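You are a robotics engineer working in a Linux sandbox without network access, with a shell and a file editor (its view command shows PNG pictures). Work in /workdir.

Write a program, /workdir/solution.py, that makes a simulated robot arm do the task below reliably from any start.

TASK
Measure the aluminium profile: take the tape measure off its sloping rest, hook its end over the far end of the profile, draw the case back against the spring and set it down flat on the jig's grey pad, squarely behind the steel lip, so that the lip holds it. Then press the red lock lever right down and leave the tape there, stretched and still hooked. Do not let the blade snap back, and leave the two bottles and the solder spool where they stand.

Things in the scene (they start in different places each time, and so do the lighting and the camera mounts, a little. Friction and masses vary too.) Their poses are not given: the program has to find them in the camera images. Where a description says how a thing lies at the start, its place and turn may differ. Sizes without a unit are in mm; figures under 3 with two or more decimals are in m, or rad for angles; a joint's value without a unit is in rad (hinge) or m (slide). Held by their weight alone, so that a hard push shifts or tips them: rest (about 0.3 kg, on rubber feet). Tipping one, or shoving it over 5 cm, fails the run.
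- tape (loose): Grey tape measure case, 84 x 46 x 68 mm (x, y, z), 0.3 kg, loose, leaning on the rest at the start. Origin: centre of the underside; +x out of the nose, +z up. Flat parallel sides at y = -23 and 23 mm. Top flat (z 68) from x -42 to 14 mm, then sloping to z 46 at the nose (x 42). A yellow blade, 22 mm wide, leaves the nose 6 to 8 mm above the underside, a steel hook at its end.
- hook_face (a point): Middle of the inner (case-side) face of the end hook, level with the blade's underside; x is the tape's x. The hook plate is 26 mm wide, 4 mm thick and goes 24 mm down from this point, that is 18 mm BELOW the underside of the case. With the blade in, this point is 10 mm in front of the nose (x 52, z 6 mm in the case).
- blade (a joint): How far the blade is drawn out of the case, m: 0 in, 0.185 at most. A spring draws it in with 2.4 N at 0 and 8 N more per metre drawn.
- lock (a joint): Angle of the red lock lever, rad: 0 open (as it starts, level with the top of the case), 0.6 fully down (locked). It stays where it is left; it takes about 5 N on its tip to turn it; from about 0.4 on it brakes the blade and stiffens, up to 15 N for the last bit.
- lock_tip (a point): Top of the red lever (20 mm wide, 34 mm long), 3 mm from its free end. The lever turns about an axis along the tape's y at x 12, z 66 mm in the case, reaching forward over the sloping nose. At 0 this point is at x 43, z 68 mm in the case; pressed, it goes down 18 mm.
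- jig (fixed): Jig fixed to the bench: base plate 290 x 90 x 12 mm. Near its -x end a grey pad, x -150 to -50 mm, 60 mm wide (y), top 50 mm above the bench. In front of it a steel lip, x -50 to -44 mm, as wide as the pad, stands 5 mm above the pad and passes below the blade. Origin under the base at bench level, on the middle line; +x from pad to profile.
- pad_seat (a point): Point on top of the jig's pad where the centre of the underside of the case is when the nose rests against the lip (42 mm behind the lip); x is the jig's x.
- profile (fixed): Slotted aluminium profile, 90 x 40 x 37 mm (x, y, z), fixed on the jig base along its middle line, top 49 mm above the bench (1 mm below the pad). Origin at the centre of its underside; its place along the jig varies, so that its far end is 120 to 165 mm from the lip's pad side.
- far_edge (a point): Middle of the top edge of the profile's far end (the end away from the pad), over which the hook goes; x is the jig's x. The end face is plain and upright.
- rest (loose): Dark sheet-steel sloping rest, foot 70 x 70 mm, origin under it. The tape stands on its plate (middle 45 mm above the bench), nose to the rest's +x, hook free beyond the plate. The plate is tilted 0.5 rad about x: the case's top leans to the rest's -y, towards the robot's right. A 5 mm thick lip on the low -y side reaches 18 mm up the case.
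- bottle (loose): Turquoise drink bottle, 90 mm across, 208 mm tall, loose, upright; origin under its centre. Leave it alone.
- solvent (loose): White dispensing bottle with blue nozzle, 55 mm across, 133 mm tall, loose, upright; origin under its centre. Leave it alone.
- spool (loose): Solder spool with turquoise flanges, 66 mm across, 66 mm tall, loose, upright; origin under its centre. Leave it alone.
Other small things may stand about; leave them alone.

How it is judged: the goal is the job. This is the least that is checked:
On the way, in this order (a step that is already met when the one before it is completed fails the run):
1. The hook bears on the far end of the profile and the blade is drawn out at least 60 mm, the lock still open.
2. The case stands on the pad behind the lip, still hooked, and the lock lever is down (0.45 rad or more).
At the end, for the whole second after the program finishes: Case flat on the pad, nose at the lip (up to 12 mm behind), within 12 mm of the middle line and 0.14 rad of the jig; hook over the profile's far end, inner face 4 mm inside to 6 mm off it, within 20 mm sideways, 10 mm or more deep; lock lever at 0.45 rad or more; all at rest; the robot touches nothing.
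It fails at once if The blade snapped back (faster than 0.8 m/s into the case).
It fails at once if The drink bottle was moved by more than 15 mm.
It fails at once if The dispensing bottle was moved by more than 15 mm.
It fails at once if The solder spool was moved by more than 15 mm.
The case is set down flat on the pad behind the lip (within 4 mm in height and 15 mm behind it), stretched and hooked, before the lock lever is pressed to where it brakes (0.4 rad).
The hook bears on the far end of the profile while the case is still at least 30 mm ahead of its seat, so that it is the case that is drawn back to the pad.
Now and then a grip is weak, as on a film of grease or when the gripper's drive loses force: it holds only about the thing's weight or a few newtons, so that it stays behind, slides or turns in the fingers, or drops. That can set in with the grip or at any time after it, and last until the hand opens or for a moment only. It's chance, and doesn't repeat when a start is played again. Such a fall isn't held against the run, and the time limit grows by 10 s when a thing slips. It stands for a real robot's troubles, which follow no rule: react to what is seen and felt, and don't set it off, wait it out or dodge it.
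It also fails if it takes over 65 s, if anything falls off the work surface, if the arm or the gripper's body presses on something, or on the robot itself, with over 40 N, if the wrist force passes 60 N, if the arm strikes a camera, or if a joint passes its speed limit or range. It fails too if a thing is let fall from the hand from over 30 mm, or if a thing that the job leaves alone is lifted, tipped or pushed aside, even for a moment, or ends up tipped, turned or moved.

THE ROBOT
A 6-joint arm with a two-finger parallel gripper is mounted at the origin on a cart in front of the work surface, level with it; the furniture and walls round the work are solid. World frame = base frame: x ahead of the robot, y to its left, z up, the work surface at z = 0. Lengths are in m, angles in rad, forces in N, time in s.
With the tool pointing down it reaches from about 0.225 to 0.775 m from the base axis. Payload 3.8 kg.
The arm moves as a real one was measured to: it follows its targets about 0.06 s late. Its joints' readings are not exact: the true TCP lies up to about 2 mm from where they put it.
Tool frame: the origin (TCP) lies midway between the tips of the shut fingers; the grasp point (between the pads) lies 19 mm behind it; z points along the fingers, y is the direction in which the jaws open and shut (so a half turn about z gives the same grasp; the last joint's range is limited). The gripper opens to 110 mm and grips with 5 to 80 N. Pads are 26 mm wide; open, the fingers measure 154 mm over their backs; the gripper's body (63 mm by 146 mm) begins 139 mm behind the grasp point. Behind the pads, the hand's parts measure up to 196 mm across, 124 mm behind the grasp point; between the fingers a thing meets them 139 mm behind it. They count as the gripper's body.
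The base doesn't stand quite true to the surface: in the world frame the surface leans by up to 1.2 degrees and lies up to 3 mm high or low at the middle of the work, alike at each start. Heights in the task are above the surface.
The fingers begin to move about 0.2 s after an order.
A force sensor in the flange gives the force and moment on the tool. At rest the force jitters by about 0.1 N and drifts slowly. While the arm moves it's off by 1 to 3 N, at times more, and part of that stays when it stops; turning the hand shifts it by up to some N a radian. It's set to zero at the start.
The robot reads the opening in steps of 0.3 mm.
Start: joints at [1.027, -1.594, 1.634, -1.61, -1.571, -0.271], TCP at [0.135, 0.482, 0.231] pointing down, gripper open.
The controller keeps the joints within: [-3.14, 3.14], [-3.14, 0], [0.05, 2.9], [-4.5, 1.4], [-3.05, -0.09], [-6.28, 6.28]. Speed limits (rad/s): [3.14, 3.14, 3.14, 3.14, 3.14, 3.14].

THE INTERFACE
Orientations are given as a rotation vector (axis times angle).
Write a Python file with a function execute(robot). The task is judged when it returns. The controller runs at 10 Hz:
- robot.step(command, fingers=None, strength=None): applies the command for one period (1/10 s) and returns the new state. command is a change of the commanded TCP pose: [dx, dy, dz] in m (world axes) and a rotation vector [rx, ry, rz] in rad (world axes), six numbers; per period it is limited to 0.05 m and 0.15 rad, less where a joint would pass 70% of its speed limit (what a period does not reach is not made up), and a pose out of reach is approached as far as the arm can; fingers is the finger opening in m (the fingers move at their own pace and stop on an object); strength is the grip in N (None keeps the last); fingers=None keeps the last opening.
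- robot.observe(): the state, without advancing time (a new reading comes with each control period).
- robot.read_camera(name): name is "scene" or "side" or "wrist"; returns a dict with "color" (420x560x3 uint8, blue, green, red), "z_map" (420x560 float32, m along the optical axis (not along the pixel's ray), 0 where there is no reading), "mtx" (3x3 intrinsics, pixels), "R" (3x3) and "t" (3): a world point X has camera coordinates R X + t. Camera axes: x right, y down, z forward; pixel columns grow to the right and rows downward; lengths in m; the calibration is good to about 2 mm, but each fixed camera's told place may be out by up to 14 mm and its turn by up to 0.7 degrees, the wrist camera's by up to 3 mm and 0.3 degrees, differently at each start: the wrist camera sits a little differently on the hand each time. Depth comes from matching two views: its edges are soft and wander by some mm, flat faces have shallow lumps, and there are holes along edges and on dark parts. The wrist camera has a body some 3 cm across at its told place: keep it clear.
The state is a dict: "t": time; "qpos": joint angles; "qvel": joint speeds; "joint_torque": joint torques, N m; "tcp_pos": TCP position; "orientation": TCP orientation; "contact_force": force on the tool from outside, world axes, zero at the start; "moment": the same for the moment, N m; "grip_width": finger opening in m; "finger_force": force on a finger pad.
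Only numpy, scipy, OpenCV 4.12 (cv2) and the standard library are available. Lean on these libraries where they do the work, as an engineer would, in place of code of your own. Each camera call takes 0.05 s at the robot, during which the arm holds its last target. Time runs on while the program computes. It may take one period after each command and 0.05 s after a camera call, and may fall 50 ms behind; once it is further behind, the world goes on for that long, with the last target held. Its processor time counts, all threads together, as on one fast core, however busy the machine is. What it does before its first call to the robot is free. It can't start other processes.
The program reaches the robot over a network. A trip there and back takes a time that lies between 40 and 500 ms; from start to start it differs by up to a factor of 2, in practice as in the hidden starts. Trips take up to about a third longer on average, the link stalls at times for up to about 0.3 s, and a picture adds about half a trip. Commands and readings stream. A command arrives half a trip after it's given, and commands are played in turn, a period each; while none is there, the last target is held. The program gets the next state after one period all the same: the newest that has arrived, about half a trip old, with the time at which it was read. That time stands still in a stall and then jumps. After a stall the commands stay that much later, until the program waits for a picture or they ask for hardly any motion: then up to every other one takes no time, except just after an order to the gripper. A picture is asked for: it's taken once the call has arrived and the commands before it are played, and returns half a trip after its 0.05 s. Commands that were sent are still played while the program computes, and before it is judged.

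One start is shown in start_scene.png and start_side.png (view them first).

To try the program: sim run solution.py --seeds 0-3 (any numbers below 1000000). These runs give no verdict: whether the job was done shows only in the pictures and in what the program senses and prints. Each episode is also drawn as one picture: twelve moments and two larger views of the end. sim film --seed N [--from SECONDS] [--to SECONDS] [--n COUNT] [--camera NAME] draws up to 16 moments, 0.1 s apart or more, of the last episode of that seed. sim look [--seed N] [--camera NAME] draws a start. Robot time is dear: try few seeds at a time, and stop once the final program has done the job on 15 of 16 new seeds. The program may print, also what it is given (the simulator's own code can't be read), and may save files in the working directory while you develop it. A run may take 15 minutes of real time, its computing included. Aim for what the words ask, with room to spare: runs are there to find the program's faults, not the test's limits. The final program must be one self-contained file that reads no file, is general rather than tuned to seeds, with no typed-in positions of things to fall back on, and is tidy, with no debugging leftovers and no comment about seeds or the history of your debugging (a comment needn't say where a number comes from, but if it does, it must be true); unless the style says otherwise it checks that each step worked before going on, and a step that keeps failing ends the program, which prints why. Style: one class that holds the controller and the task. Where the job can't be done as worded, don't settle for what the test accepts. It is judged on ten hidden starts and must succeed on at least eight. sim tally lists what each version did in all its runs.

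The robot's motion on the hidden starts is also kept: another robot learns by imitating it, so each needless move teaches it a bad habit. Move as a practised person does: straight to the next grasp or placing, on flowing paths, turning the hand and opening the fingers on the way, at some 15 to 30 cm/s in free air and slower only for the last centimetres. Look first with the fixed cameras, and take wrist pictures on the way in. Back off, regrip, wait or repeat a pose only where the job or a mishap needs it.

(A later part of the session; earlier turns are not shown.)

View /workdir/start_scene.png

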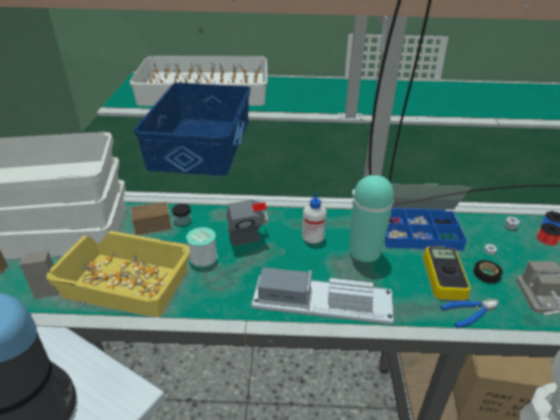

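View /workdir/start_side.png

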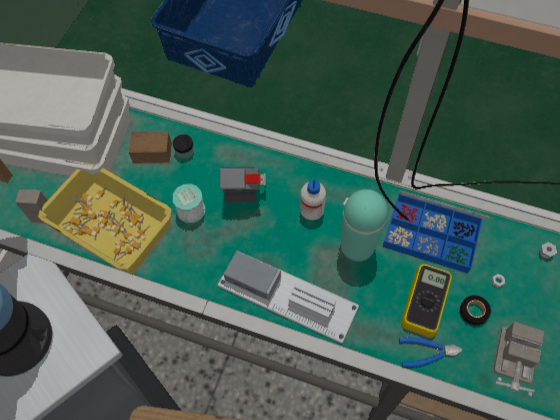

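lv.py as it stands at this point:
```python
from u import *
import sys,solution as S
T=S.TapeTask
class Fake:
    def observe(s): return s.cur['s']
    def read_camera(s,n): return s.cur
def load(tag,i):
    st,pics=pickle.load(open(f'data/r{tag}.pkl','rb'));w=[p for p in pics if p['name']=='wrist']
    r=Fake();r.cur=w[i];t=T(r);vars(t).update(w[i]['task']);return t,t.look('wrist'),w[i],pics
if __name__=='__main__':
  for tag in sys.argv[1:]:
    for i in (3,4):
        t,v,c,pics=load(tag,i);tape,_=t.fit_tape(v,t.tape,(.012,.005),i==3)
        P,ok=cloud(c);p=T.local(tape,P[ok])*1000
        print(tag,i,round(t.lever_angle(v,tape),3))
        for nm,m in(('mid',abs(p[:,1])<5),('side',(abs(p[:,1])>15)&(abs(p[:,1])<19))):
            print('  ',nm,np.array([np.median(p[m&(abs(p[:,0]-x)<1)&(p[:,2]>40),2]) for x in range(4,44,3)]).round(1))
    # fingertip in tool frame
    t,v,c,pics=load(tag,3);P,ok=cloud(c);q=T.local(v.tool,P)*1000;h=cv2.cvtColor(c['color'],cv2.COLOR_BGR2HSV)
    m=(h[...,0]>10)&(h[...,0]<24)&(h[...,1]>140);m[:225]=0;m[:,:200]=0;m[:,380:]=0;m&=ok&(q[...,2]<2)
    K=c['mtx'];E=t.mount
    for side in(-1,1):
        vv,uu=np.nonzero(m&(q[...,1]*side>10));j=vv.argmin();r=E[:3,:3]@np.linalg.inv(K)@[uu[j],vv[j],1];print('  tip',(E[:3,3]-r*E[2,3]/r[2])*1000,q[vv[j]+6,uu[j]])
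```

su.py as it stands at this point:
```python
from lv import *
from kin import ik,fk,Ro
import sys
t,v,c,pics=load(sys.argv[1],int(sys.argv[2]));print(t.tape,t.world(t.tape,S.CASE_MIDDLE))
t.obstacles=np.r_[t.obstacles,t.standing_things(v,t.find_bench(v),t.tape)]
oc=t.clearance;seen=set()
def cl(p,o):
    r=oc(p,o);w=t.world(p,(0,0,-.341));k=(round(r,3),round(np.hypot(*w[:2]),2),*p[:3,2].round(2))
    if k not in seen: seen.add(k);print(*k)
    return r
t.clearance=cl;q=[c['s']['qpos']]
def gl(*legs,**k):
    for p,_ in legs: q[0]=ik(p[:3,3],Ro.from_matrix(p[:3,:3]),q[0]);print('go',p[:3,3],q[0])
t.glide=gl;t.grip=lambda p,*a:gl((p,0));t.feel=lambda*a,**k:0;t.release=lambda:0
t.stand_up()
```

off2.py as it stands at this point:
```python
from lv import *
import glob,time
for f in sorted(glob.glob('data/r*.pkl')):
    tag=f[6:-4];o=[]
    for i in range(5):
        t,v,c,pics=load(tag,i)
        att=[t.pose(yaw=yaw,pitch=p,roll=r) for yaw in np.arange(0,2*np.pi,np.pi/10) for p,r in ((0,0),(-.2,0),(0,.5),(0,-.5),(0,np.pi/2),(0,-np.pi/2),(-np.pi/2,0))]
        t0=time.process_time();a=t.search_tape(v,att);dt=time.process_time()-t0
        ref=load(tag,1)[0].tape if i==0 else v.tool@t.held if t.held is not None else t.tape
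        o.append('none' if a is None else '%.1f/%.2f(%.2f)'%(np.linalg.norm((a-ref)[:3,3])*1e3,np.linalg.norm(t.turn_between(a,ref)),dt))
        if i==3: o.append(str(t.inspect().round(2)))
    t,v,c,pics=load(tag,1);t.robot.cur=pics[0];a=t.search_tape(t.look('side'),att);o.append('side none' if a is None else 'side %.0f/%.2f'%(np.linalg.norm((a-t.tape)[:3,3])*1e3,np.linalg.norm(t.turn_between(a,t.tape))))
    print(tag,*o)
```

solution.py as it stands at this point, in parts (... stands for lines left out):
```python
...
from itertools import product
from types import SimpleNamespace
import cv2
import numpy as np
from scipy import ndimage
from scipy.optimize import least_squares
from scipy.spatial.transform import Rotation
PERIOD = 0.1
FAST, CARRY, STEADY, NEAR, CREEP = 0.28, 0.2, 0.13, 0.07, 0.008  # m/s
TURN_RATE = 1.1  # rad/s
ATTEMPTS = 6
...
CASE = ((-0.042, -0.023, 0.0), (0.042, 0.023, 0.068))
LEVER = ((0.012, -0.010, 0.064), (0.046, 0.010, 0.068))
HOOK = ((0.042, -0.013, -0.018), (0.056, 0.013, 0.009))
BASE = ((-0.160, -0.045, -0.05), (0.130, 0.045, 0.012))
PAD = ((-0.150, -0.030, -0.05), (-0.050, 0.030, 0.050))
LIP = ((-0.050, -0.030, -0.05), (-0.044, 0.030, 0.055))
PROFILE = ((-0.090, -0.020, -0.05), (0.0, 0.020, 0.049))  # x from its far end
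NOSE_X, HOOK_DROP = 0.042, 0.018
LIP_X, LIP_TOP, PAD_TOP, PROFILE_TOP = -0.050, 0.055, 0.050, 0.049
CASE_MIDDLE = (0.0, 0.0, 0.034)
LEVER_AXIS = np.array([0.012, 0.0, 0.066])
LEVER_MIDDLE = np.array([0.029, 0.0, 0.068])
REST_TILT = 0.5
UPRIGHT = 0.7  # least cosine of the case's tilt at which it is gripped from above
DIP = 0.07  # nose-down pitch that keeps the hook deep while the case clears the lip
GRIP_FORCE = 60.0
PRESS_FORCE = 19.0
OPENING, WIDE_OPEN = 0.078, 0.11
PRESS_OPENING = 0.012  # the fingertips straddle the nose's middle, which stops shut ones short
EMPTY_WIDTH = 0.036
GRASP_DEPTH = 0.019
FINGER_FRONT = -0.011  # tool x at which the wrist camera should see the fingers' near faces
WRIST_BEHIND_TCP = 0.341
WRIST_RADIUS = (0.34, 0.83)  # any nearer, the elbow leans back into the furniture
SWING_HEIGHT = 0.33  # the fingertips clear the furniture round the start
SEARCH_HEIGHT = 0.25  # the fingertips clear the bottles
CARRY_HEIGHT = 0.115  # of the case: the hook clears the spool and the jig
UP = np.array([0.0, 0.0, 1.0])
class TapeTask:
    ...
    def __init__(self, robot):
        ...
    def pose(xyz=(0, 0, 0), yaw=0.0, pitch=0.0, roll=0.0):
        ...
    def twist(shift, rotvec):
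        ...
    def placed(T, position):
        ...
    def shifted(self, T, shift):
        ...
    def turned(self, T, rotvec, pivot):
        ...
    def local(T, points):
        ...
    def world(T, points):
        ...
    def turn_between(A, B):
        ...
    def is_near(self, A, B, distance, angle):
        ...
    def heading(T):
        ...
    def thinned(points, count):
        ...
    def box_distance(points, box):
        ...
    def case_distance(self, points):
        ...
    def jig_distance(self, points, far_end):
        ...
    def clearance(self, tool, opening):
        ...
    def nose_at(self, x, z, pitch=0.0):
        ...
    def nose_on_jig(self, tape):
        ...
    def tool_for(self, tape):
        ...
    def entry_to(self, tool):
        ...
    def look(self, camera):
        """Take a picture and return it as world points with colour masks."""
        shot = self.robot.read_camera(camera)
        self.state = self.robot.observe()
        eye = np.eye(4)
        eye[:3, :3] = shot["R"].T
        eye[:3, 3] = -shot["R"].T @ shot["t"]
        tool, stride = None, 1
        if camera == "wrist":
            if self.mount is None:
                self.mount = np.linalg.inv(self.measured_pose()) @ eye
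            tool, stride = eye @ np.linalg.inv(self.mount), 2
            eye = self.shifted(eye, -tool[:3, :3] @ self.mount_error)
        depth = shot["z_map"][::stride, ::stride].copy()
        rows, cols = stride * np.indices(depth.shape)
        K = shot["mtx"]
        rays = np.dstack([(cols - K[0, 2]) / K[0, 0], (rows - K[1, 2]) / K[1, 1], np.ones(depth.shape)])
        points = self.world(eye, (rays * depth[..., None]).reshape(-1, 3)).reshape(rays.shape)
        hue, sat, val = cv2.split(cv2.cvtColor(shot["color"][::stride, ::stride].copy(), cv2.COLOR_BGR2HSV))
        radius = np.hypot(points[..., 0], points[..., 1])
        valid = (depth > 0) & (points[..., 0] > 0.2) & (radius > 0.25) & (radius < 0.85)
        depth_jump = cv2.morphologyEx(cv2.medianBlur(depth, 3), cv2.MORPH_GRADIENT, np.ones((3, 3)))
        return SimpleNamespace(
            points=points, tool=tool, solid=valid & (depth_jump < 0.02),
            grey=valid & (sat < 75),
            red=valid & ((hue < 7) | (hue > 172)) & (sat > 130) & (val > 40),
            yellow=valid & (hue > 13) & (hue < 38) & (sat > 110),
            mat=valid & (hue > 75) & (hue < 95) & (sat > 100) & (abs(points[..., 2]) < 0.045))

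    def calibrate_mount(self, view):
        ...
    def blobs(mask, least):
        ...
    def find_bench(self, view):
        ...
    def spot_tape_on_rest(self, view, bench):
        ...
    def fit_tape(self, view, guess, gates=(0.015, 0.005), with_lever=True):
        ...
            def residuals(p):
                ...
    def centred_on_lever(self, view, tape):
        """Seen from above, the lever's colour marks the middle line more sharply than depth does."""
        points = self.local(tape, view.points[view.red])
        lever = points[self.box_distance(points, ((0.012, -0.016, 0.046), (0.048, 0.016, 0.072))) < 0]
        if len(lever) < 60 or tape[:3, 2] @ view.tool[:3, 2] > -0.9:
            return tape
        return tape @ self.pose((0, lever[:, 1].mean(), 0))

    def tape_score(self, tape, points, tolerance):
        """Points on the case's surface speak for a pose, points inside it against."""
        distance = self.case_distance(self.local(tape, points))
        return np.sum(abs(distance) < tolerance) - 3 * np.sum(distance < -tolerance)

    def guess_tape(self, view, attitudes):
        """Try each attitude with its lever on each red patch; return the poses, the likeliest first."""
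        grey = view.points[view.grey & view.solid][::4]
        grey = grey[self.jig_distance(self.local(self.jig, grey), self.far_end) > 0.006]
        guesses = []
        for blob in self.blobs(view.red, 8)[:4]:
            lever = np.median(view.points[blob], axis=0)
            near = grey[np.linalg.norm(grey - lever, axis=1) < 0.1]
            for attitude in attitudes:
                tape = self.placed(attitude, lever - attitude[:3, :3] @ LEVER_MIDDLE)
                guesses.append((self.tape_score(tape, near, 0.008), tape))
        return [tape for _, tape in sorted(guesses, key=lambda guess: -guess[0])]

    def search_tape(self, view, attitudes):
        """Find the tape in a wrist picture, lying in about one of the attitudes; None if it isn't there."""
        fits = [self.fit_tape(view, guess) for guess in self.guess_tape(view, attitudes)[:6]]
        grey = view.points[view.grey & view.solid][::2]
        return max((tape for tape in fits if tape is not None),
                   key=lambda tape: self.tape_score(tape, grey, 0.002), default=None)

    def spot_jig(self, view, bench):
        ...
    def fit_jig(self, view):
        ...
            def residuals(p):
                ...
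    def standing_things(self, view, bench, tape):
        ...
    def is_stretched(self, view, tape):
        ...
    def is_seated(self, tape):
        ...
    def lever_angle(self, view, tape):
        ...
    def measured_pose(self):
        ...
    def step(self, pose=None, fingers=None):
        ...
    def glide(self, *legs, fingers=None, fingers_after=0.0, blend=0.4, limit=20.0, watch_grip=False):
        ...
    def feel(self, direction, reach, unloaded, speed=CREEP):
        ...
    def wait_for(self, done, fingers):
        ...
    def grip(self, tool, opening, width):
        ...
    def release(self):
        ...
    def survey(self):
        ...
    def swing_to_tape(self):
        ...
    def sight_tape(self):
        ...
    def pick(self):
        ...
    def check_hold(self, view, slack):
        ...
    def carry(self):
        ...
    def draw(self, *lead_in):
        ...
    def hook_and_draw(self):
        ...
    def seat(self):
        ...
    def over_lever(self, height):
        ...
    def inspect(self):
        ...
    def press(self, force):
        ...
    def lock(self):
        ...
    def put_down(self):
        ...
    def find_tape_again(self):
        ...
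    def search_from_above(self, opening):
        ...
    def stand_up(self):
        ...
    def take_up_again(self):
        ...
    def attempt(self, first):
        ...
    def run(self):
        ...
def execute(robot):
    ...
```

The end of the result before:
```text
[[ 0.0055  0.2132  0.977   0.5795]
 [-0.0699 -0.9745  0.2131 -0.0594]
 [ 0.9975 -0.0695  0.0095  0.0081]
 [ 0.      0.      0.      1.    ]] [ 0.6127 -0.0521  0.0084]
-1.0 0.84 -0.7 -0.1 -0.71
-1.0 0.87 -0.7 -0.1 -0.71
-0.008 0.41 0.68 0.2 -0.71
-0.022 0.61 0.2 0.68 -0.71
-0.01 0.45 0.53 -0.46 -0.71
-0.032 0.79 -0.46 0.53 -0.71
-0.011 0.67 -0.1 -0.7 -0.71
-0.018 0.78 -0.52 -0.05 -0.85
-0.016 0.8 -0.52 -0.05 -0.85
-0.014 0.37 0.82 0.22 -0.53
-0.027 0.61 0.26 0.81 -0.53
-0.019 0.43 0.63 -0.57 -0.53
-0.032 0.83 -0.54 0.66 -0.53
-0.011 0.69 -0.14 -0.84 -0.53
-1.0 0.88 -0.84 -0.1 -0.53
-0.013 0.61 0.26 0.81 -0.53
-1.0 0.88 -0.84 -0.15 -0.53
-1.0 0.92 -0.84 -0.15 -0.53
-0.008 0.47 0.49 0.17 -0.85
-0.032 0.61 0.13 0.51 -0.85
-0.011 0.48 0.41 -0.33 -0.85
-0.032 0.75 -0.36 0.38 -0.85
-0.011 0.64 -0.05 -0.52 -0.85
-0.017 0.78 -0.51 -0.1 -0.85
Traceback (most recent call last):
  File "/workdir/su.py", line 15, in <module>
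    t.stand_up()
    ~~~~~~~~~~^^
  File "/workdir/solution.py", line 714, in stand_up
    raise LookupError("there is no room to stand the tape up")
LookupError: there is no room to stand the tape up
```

```bash
cd /workdir; wc -l solution.py; cat > sd.py <<'E'
from lv import *
import sys,time
for i in map(int,sys.argv[2:]):
    t,v,c,pics=load(sys.argv[1],i)
    att=[t.pose(yaw=yaw,pitch=p,roll=r) for yaw in np.arange(0,2*np.pi,np.pi/10) for p,r in ((0,0),(-.2,0),(0,.5),(0,-.5),(0,np.pi/2),(0,-np.pi/2),(-np.pi/2,0))]
    print(i,[(b.sum(),np.percentile(v.points[b][:,2],[10,50,90])) for b in t.blobs(v.red,4)])
    grey=v.points[v.grey&v.solid][::2]
    for g in t.guess_tape(v,att)[:6]:
        f=t.fit_tape(v,g);print('  ',g[2,:3].round(1),t.world(g,S.CASE_MIDDLE),None if f is None else (f[2,:3].round(2),t.world(f,S.CASE_MIDDLE),int(t.tape_score(f,grey,.002))))
    im=cv2.resize(c['color'],None,fx=1.5,fy=1.5);z=cv2.applyColorMap((np.clip((v.points[...,2]+.01)/.08,0,1)*255).astype('u1'),cv2.COLORMAP_TURBO);z[~(v.grey&v.solid)]//=3;z[v.red]=255
    cv2.imwrite('pics/a.png',np.hstack([im,cv2.resize(z,None,fx=3,fy=3,interpolation=0)]))
E
python3 sd.py 44918 2 3
```

View /workdir/pics/a.png

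```text
775 solution.py
2 [(np.int64(36), array([0.0268, 0.0339, 0.0367]))]
   [1. 0. 0.] [ 0.6061 -0.0492  0.0049] None
   [1. 0. 0.] [ 0.6078 -0.0597  0.0049] (array([ 1.  , -0.08,  0.01]), array([ 0.6127, -0.0491,  0.0086]), 175)
   [ 0. -1.  0.] [ 0.5988 -0.0322  0.0339] (array([-0.04, -1.  ,  0.02]), array([ 0.6102, -0.039 ,  0.0278]), 141)
   [1. 0. 0.] [ 0.6078 -0.0387  0.0049] (array([ 1.  , -0.08,  0.03]), array([ 0.6163, -0.0424,  0.0091]), 172)
   [0. 1. 0.] [ 0.602  -0.0259  0.0339] (array([ 0.06,  1.  , -0.06]), array([ 0.6065, -0.039 ,  0.0279]), 203)
   [ 1. -0.  0.] [ 0.6126 -0.0293  0.0049] None
3 [(np.int64(54), array([0.0234, 0.0355, 0.0386]))]
   [1. 0. 0.] [ 0.6055 -0.0485  0.0065] (array([ 1.  , -0.07, -0.  ]), array([ 0.6127, -0.0482,  0.0087]), 327)
   [1. 0. 0.] [ 0.6071 -0.059   0.0065] (array([ 1.  , -0.07,  0.01]), array([ 0.6123, -0.0504,  0.0086]), 338)
   [1. 0. 0.] [ 0.6071 -0.038   0.0065] (array([ 1.  , -0.07,  0.01]), array([ 0.6147, -0.0431,  0.0089]), 324)
   [ 1. -0.  0.] [ 0.612  -0.0285  0.0065] None
   [1. 0. 0.] [ 0.612  -0.0685  0.0065] (array([ 1.  , -0.07,  0.01]), array([ 0.6127, -0.0521,  0.0084]), 349)
   [1. 0. 0.] [ 0.6195 -0.021   0.0065] None
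```

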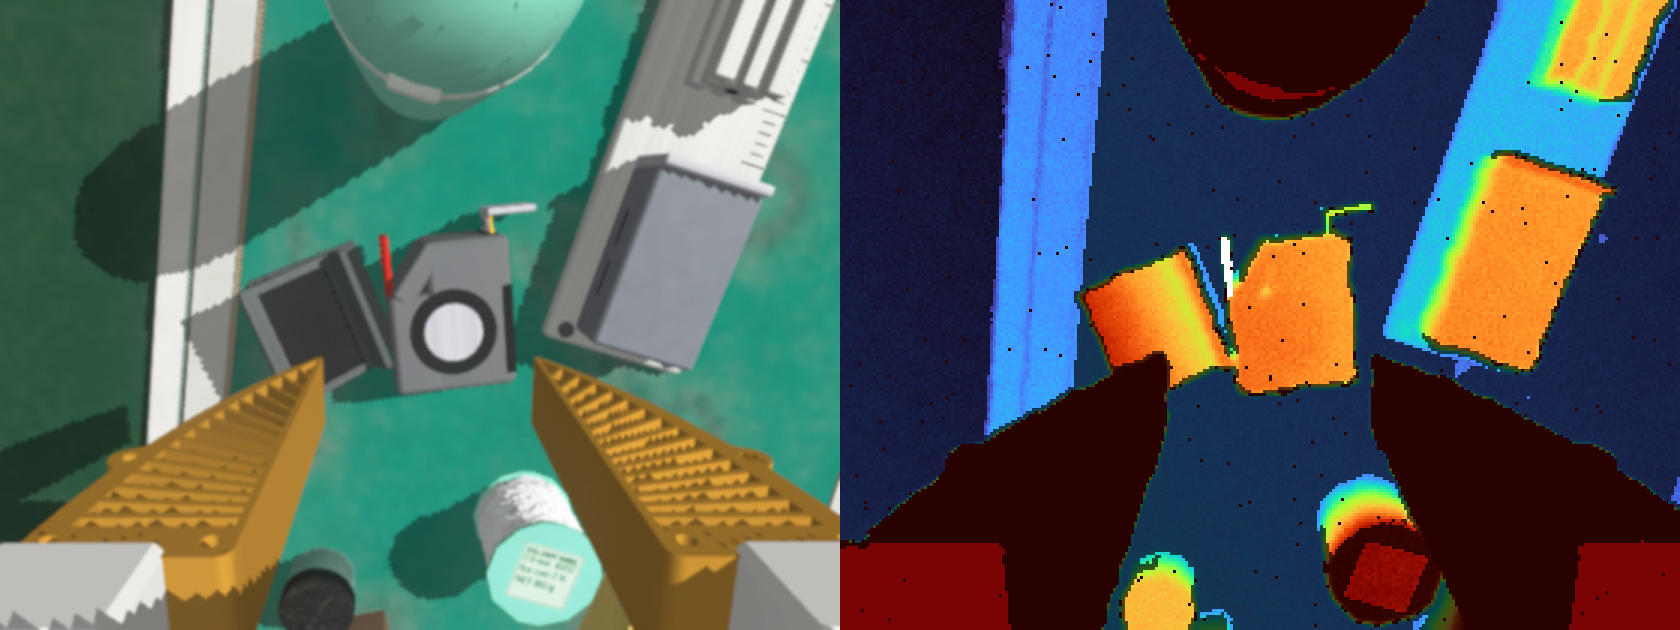

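```bash
cd /workdir; python3 - <<'E'
s=open('solution.py').read()
def rep(a,b):
    global s
    assert s.count(a)==1,(s.count(a),a)
    s=s.replace(a,b)
rep('''                tape = self.placed(attitude, lever - attitude[:3, :3] @ LEVER_MIDDLE)
                guesses.append((self.tape_score(tape, near, 0.008), tape))
''','''                upper_edge = (0, LEVER[1][1] * attitude[2, 1] ** 3, 0)  # all that shows of it from the side
                tape = self.placed(attitude, lever - attitude[:3, :3] @ (LEVER_MIDDLE + upper_edge))
                if self.local(self.jig, self.world(tape, CASE_MIDDLE))[2] > 0.012:
                    guesses.append((self.tape_score(tape, near, 0.008), tape))
''')
open('solution.py','w').write(s)
E
python3 sd.py 44918 2 3; grep -c "def " solution.py; grep "def " solution.py | sort | uniq -d
sed -i 's/^t,v,c,pics=load(sys.argv\[1\],int(sys.argv\[2\]));/&att=[t.pose(yaw=y,roll=r) for y in np.arange(0,6.28,.314) for r in(1.57,-1.57)];t.tape=t.search_tape(v,att);/' su.py; python3 su.py 44918 3
```

```text
2 [(np.int64(36), array([0.0268, 0.0339, 0.0367]))]
   [ 0. -1.  0.] [ 0.5955 -0.0458  0.0239] (array([-0.04, -1.  ,  0.03]), array([ 0.6032, -0.0419,  0.0276]), 227)
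   [-0.  1.  0.] [ 0.5955 -0.0527  0.0239] (array([ 0.08,  1.  , -0.03]), array([ 0.6058, -0.0458,  0.0273]), 329)
   [0. 1. 0.] [ 0.5967 -0.0388  0.0239] (array([ 0.07,  1.  , -0.03]), array([ 0.6088, -0.0446,  0.0275]), 282)
   [ 0. -1.  0.] [ 0.5967 -0.0597  0.0239] (array([-0.02, -1.  ,  0.06]), array([ 0.5969, -0.0452,  0.0272]), 307)
   [ 0. -1.  0.] [ 0.5988 -0.0322  0.0239] None
   [0. 1. 0.] [ 0.602  -0.0259  0.0239] (array([ 0.07,  1.  , -0.05]), array([ 0.6098, -0.0418,  0.0277]), 237)
3 [(np.int64(54), array([0.0234, 0.0355, 0.0386]))]
   [-0.  1.  0.] [ 0.5949 -0.052   0.0255] (array([ 0.07,  1.  , -0.02]), array([ 0.6054, -0.046 ,  0.0273]), 556)
   [ 0. -1.  0.] [ 0.5949 -0.045   0.0255] (array([-0.04, -1.  ,  0.02]), array([ 0.6019, -0.0425,  0.0276]), 448)
   [0. 1. 0.] [ 0.596  -0.038   0.0255] (array([ 0.07,  1.  , -0.03]), array([ 0.6078, -0.0447,  0.0275]), 487)
   [ 0. -1.  0.] [ 0.596  -0.059   0.0255] (array([-0.03, -1.  ,  0.07]), array([ 0.5941, -0.0481,  0.0269]), 728)
   [ 0. -1.  0.] [ 0.5982 -0.0314  0.0255] (array([-0.05, -1.  , -0.  ]), array([ 0.607 , -0.0401,  0.0277]), 244)
   [-0.  1.  0.] [ 0.5982 -0.0656  0.0255] (array([ 0.08,  1.  , -0.01]), array([ 0.5999, -0.0499,  0.027 ]), 655)
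66
            def residuals(p):
[[ 0.636   0.0292  0.7711  0.5689]
 [-0.7712  0.0591  0.6338 -0.069 ]
 [-0.0271 -0.9978  0.0601  0.025 ]
 [ 0.      0.      0.      1.    ]] [ 0.5952 -0.0475  0.027 ]
0.02 0.77 -0.54 -0.42 -0.73
0.02 0.8 -0.54 -0.42 -0.73
0.02 0.47 0.52 0.45 -0.73
-0.031 0.68 -0.1 0.68 -0.73
-0.001 0.38 0.66 -0.19 -0.73
-0.032 0.81 -0.63 0.28 -0.73
-0.003 0.56 0.2 -0.66 -0.73
0.02 0.78 -0.57 -0.37 -0.73
0.015 0.73 -0.4 -0.3 -0.86
0.02 0.74 -0.4 -0.3 -0.86
0.02 0.45 0.63 0.54 -0.56
-0.032 0.7 -0.11 0.82 -0.56
-1.0 0.34 0.8 -0.24 -0.56
-1.0 0.85 -0.75 0.35 -0.56
-0.002 0.56 0.23 -0.8 -0.56
0.02 0.83 -0.7 -0.45 -0.56
0.017 0.81 -0.65 -0.52 -0.56
-1.0 0.84 -0.65 -0.52 -0.56
0.02 0.5 0.37 0.34 -0.86
-0.015 0.66 -0.08 0.5 -0.86
0.0 0.44 0.49 -0.13 -0.86
-0.014 0.75 -0.46 0.2 -0.86
-0.003 0.56 0.15 -0.48 -0.86
0.016 0.73 -0.42 -0.28 -0.86
go [ 0.6064 -0.039   0.1233] [-0.0358 -0.74    0.7898 -0.9947 -2.0264  2.5552]
go [ 0.5847 -0.0558  0.0192] [-0.0588 -0.7519  1.0846 -1.287  -2.0398  2.5343]
go [ 0.5847 -0.0558  0.0692] [-0.0588 -0.7896  1.0199 -1.1847 -2.0398  2.5343]
go [ 0.6048 -0.0393  0.0912] [-0.7097 -1.4388  2.1553 -2.4205 -0.8246  1.8052]
go [ 0.6048 -0.0393  0.0592] [-0.7097 -1.3755  2.1897 -2.5182 -0.8246  1.8052]
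```

```bash
cd /workdir; python3 - <<'E'
s=open('solution.py').read()
def rep(a,b):
    global s
    assert s.count(a)==1,(s.count(a),a)
    s=s.replace(a,b)
i=s.index("    def tape_score");j=s.index("    def guess_tape")
s=s[:i]+'''    def tape_score(self, view, tape, tolerance):
        """Share of the case's outline that is seen as grey on its surface, less the share seen through."""
        grid = np.mgrid[-0.038:0.04:0.0095, -0.019:0.02:0.0095, 0.004:0.066:0.01].reshape(3, -1).T
        inside = self.local(view.eye, self.world(tape, grid[self.case_distance(grid) < -0.002]))
        cols, rows, _ = np.rint(view.K @ (inside / inside[:, 2:]).T).astype(int)
        framed = (rows >= 0) & (rows < view.depth.shape[0]) & (cols >= 0) & (cols < view.depth.shape[1])
        pixels = rows[framed], cols[framed]
        off = abs(self.case_distance(self.local(tape, view.points[pixels])))
        matched = view.grey[pixels] & (off < tolerance)
        seen_through = view.depth[pixels] > inside[framed, 2] + tolerance
        return (matched.sum() - seen_through.sum()) / len(inside)

'''+s[j:]
rep('''        grey = view.points[view.grey & view.solid][::4]
        grey = grey[self.jig_distance(self.local(self.jig, grey), self.far_end) > 0.006]
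''','')
rep('''            near = grey[np.linalg.norm(grey - lever, axis=1) < 0.1]
''','')
rep("self.tape_score(tape, near, 0.008)","self.tape_score(view, tape, 0.008)")
rep('''        grey = view.points[view.grey & view.solid][::2]
        return max((tape for tape in fits if tape is not None),
                   key=lambda tape: self.tape_score(tape, grey, 0.002), default=None)
''','''        return max((tape for tape in fits if tape is not None),
                   key=lambda tape: self.tape_score(view, tape, 0.003), default=None)
''')
rep('''        rows, cols = stride * np.indices(depth.shape)
        K = shot["mtx"]
''','''        rows, cols = np.indices(depth.shape)
        K = shot["mtx"] / [[stride], [stride], [1]]
''')
rep("points=points, tool=tool, solid=valid & (depth_jump < 0.02),","points=points, depth=depth, eye=eye, K=K, tool=tool,\n            solid=valid & (depth_jump < 0.02),")
open('solution.py','w').write(s)
E
sed -i 's/int(t.tape_score(f,grey,.002))/round(t.tape_score(v,f,.003),2)/' sd.py; cat >> sd.py <<'E'
    t0=time.process_time();f=t.search_tape(v,att);print(time.process_time()-t0)
    C=np.array([(-42,0),(42,0),(42,46),(14,68),(-42,68)])/1e3
    for y in(-.023,.023):
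        p=t.local(v.eye,t.world(f,np.c_[C[:,0],[y]*5,C[:,1]]));uv=(v.K@(p/p[:,2:]).T)[:2].T*3;cv2.polylines(im,[uv.astype('i4')],True,(0,255,255),1)
    cv2.imwrite('pics/a.png',im)
E
python3 sd.py 44918 2 3
sed -i "s/a=t.search_tape(t.look('side'),att)/a=t.guess_tape(t.look('side'),att)[0]/; s/for f in sorted(glob.glob('data\/r\*.pkl'))/for f in ['data\/r%s.pkl'%k for k in (24016,26331,75676,81508,39103,98654,71750,13445)]/" off2.py;  OMP_NUM_THREADS=1 python3 off2.py
```

View /workdir/pics/a.png

```text
2 [(np.int64(36), array([0.0268, 0.0339, 0.0367]))]
   [ 0. -1.  0.] [ 0.5955 -0.0458  0.0239] (array([-0.04, -1.  ,  0.03]), array([ 0.6032, -0.0419,  0.0276]), np.float64(0.75))
   [0. 1. 0.] [ 0.5967 -0.0388  0.0239] (array([ 0.07,  1.  , -0.03]), array([ 0.6088, -0.0446,  0.0275]), np.float64(0.69))
   [ 0. -1.  0.] [ 0.5988 -0.0322  0.0239] None
   [0. 1. 0.] [ 0.602  -0.0259  0.0239] (array([ 0.07,  1.  , -0.05]), array([ 0.6098, -0.0418,  0.0277]), np.float64(0.65))
   [-0.  1.  0.] [ 0.5955 -0.0527  0.0239] (array([ 0.08,  1.  , -0.03]), array([ 0.6058, -0.0458,  0.0273]), np.float64(0.73))
   [ 0. -1.  0.] [ 0.6061 -0.0202  0.0239] None
0.13362097500000014
3 [(np.int64(54), array([0.0234, 0.0355, 0.0386]))]
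   [ 0. -1.  0.] [ 0.5949 -0.045   0.0255] (array([-0.04, -1.  ,  0.02]), array([ 0.6019, -0.0425,  0.0276]), np.float64(0.77))
   [0. 1. 0.] [ 0.596  -0.038   0.0255] (array([ 0.07,  1.  , -0.03]), array([ 0.6078, -0.0447,  0.0275]), np.float64(0.7))
   [-0.  1.  0.] [ 0.5949 -0.052   0.0255] (array([ 0.07,  1.  , -0.02]), array([ 0.6054, -0.046 ,  0.0273]), np.float64(0.7))
   [ 0. -1.  0.] [ 0.596  -0.059   0.0255] (array([-0.03, -1.  ,  0.07]), array([ 0.5941, -0.0481,  0.0269]), np.float64(0.97))
   [ 0. -1.  0.] [ 0.5982 -0.0314  0.0255] (array([-0.05, -1.  , -0.  ]), array([ 0.607 , -0.0401,  0.0277]), np.float64(0.63))
   [0. 1. 0.] [ 0.6014 -0.0251  0.0255] (array([ 0.06,  1.  , -0.05]), array([ 0.608 , -0.0403,  0.0278]), np.float64(0.63))
0.13723450199999965
24016 0.6/0.00(0.15) 2.4/0.00(0.20) 0.6/0.02(0.19) 1.3/0.00(0.19) -0.02 2.0/0.08(0.19) side 17/0.11
26331 0.4/0.00(0.16) 1.3/0.01(0.13) 0.6/0.02(0.14) 1.4/0.01(0.12) -0.03 2.6/0.08(0.15) side 20/0.06
75676 0.5/0.01(0.12) 1.8/0.02(0.15) 0.7/0.02(0.14) 1.4/0.01(0.14) -0.04 2.0/0.09(0.14) side 27/0.11
81508 1.2/0.00(0.15) 1.1/0.02(0.16) 0.7/0.01(0.17) 1.0/0.01(0.14) -0.03 2.3/0.11(0.17) side 15/0.07
39103 1.7/0.00(0.17) 1.0/0.01(0.19) 0.9/0.01(0.16) 1.0/0.04(0.14) -0.02 1.6/0.07(0.19) side 12/0.05
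98654 2.6/0.00(0.13) 0.9/0.01(0.16) 0.9/0.01(0.18) 0.8/0.01(0.18) -0.04 1.8/0.08(0.21) side 12/0.09
71750 1.3/0.00(0.16) 1.8/0.01(0.19) 0.7/0.02(0.20) 1.6/0.02(0.23) -0.04 2.9/0.08(0.17) side 7/0.15
13445 1.2/0.00(0.18) 0.5/0.01(0.18) 0.8/0.01(0.18) 0.5/0.00(0.20) -0.03 2.0/0.08(0.20) side 16/0.03
```

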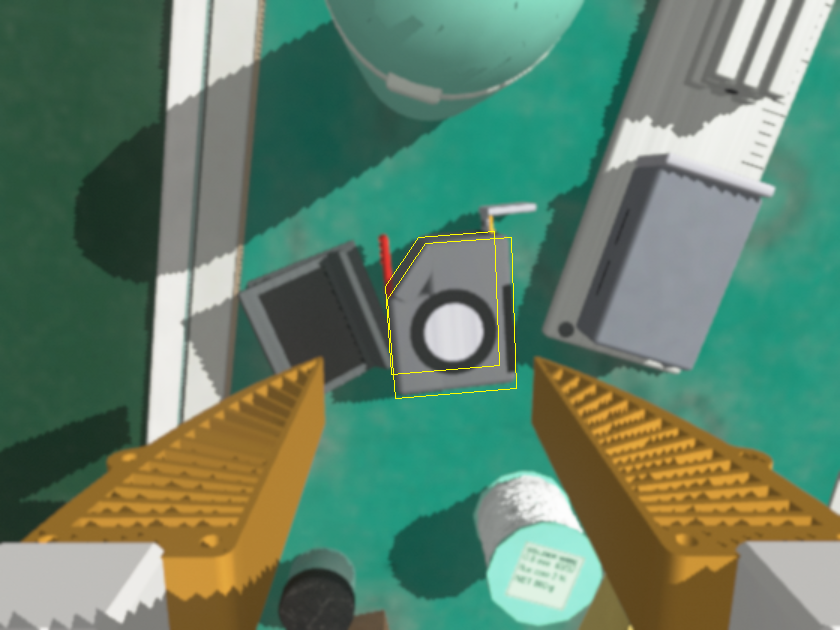

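```bash
cd /workdir; sed -i 's#np.pi / 10)#np.pi / 16)#; s/self.tape_score(view, tape, 0.008)/self.tape_score(view, tape, 0.005)/; s/attitudes)\[:6\]/attitudes)[:8]/' solution.py; sed -i 's#np.pi/10#np.pi/16#; s/\[:6\]/[:8]/' sd.py off2.py; python3 sd.py 44918 2 3;  OMP_NUM_THREADS=1 python3 off2.py
r(){ (cat solution.py tail.py flt.py; echo "FAULT=$2") > dev.py; echo "== $2"; sim run dev.py --seeds $1; }
r 20 "drop(9)"; r 22 "drop(14)"
```

```text
2 [(np.int64(36), array([0.0268, 0.0339, 0.0367]))]
   [ 0. -1.  0.] [ 0.5957 -0.044   0.0239] (array([-0.05, -1.  ,  0.02]), array([ 0.6056, -0.0433,  0.0275]), np.float64(0.71))
   [ 0. -1.  0.] [ 0.5955 -0.0528  0.0239] (array([-0.04, -1.  ,  0.03]), array([ 0.601 , -0.0432,  0.0275]), np.float64(0.78))
   [0. 1. 0.] [ 0.5971 -0.0371  0.0239] (array([ 0.07,  1.  , -0.04]), array([ 0.6089, -0.0442,  0.0276]), np.float64(0.69))
   [ 0. -1.  0.] [ 0.5976 -0.0355  0.0239] (array([-0.04, -1.  ,  0.01]), array([ 0.6096, -0.041 ,  0.0277]), np.float64(0.65))
   [0. 1. 0.] [ 0.6003 -0.0289  0.0239] (array([ 0.07,  1.  , -0.04]), array([ 0.6097, -0.0424,  0.0277]), np.float64(0.66))
   [0. 1. 0.] [ 0.5955 -0.0457  0.0239] (array([ 0.07,  1.  , -0.04]), array([ 0.6077, -0.0446,  0.0275]), np.float64(0.74))
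   [0. 1. 0.] [ 0.5957 -0.0545  0.0239] (array([ 0.08,  1.  , -0.03]), array([ 0.605 , -0.0465,  0.0273]), np.float64(0.73))
   [ 0. -1.  0.] [ 0.6011 -0.0274  0.0239] None
0.173599485
3 [(np.int64(54), array([0.0234, 0.0355, 0.0386]))]
   [ 0. -1.  0.] [ 0.5949 -0.052   0.0255] (array([-0.04, -1.  ,  0.04]), array([ 0.5995, -0.0432,  0.0275]), np.float64(0.79))
   [ 0. -1.  0.] [ 0.5951 -0.0433  0.0255] (array([-0.04, -1.  ,  0.02]), array([ 0.603 , -0.042 ,  0.0276]), np.float64(0.73))
   [0. 1. 0.] [ 0.5949 -0.045   0.0255] (array([ 0.06,  1.  , -0.03]), array([ 0.6072, -0.0449,  0.0274]), np.float64(0.68))
   [0. 1. 0.] [ 0.5965 -0.0363  0.0255] (array([ 0.06,  1.  , -0.04]), array([ 0.6088, -0.0437,  0.0275]), np.float64(0.64))
   [0. 1. 0.] [ 0.5951 -0.0537  0.0255] (array([ 0.07,  1.  , -0.02]), array([ 0.6054, -0.0462,  0.0273]), np.float64(0.7))
   [ 0. -1.  0.] [ 0.597  -0.0347  0.0255] (array([-0.04, -1.  ,  0.  ]), array([ 0.6063, -0.0403,  0.0278]), np.float64(0.63))
   [0. 1. 0.] [ 0.5997 -0.0282  0.0255] (array([ 0.06,  1.  , -0.04]), array([ 0.6091, -0.0419,  0.0277]), np.float64(0.6))
   [ 0. -1.  0.] [ 0.5965 -0.0607  0.0255] (array([-0.02, -1.  ,  0.06]), array([ 0.5942, -0.0482,  0.0269]), np.float64(0.98))
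0.19721176500000004
24016 0.6/0.00(0.18) 2.6/0.00(0.23) 0.6/0.02(0.24) 1.4/0.01(0.26) -0.02 1.9/0.08(0.27) side 16/0.04
26331 0.4/0.00(0.22) 1.3/0.01(0.21) 0.5/0.01(0.25) 1.4/0.01(0.23) -0.03 2.6/0.09(0.24) side 21/0.09
75676 0.6/0.01(0.20) 1.8/0.02(0.22) 0.7/0.02(0.25) 1.4/0.01(0.24) -0.04 1.9/0.09(0.23) side 27/0.07
81508 0.8/0.01(0.28) 1.0/0.02(0.23) 0.7/0.01(0.21) 1.0/0.01(0.20) -0.03 2.3/0.11(0.19) side 11/0.06
39103 1.7/0.00(0.21) 1.0/0.01(0.23) 1.3/0.03(0.26) 1.0/0.04(0.19) -0.02 1.7/0.07(0.22) side 12/0.08
98654 2.5/0.00(0.23) 0.9/0.01(0.22) 0.8/0.01(0.25) 1.0/0.01(0.29) -0.04 1.9/0.08(0.28) side 11/0.13
71750 1.3/0.00(0.20) 1.8/0.01(0.23) 0.7/0.02(0.22) 1.5/0.03(0.20) -0.04 2.9/0.08(0.20) side 13/0.03
13445 1.2/0.00(0.26) 0.5/0.01(0.22) 0.9/0.01(0.26) 0.5/0.00(0.26) -0.03 none side 15/0.05
== drop(9)
seed 20: ran (20.52 s, 0.13 s of it while the program computed)
  peaks (forces smoothed over 0.04 s; joint_speed as a share of its limit): {'wrist_N': 20.62, 'joint_speed': 0.28}
  printed:
    At 5.9 s: the grip has gone weak.
    Done: nose 2.1 mm behind the lip and 0.2 mm off the middle line, lever at 0.56 rad, far end 139 mm from the lip.
    log 44918 [0.0001 0.0003 0.    ] 8 pics
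seed 20 drawn, picture: /workdir/pics/film_42_20.png
1 run
== drop(14)
seed 22: ran (24.77 s, 0.35 s of it while the program computed)
  peaks (forces smoothed over 0.04 s; joint_speed as a share of its limit): {'wrist_N': 20.34, 'joint_speed': 0.38}
  printed:
    At 8.2 s: the tape has slipped in the fingers.
    Done: nose 1.4 mm behind the lip and 0.6 mm off the middle line, lever at 0.56 rad, far end 142 mm from the lip.
    log 71750 [ 0.0011 -0.0002  0.    ] 10 pics
seed 22 drawn, picture: /workdir/pics/film_43_22.png
1 run
```

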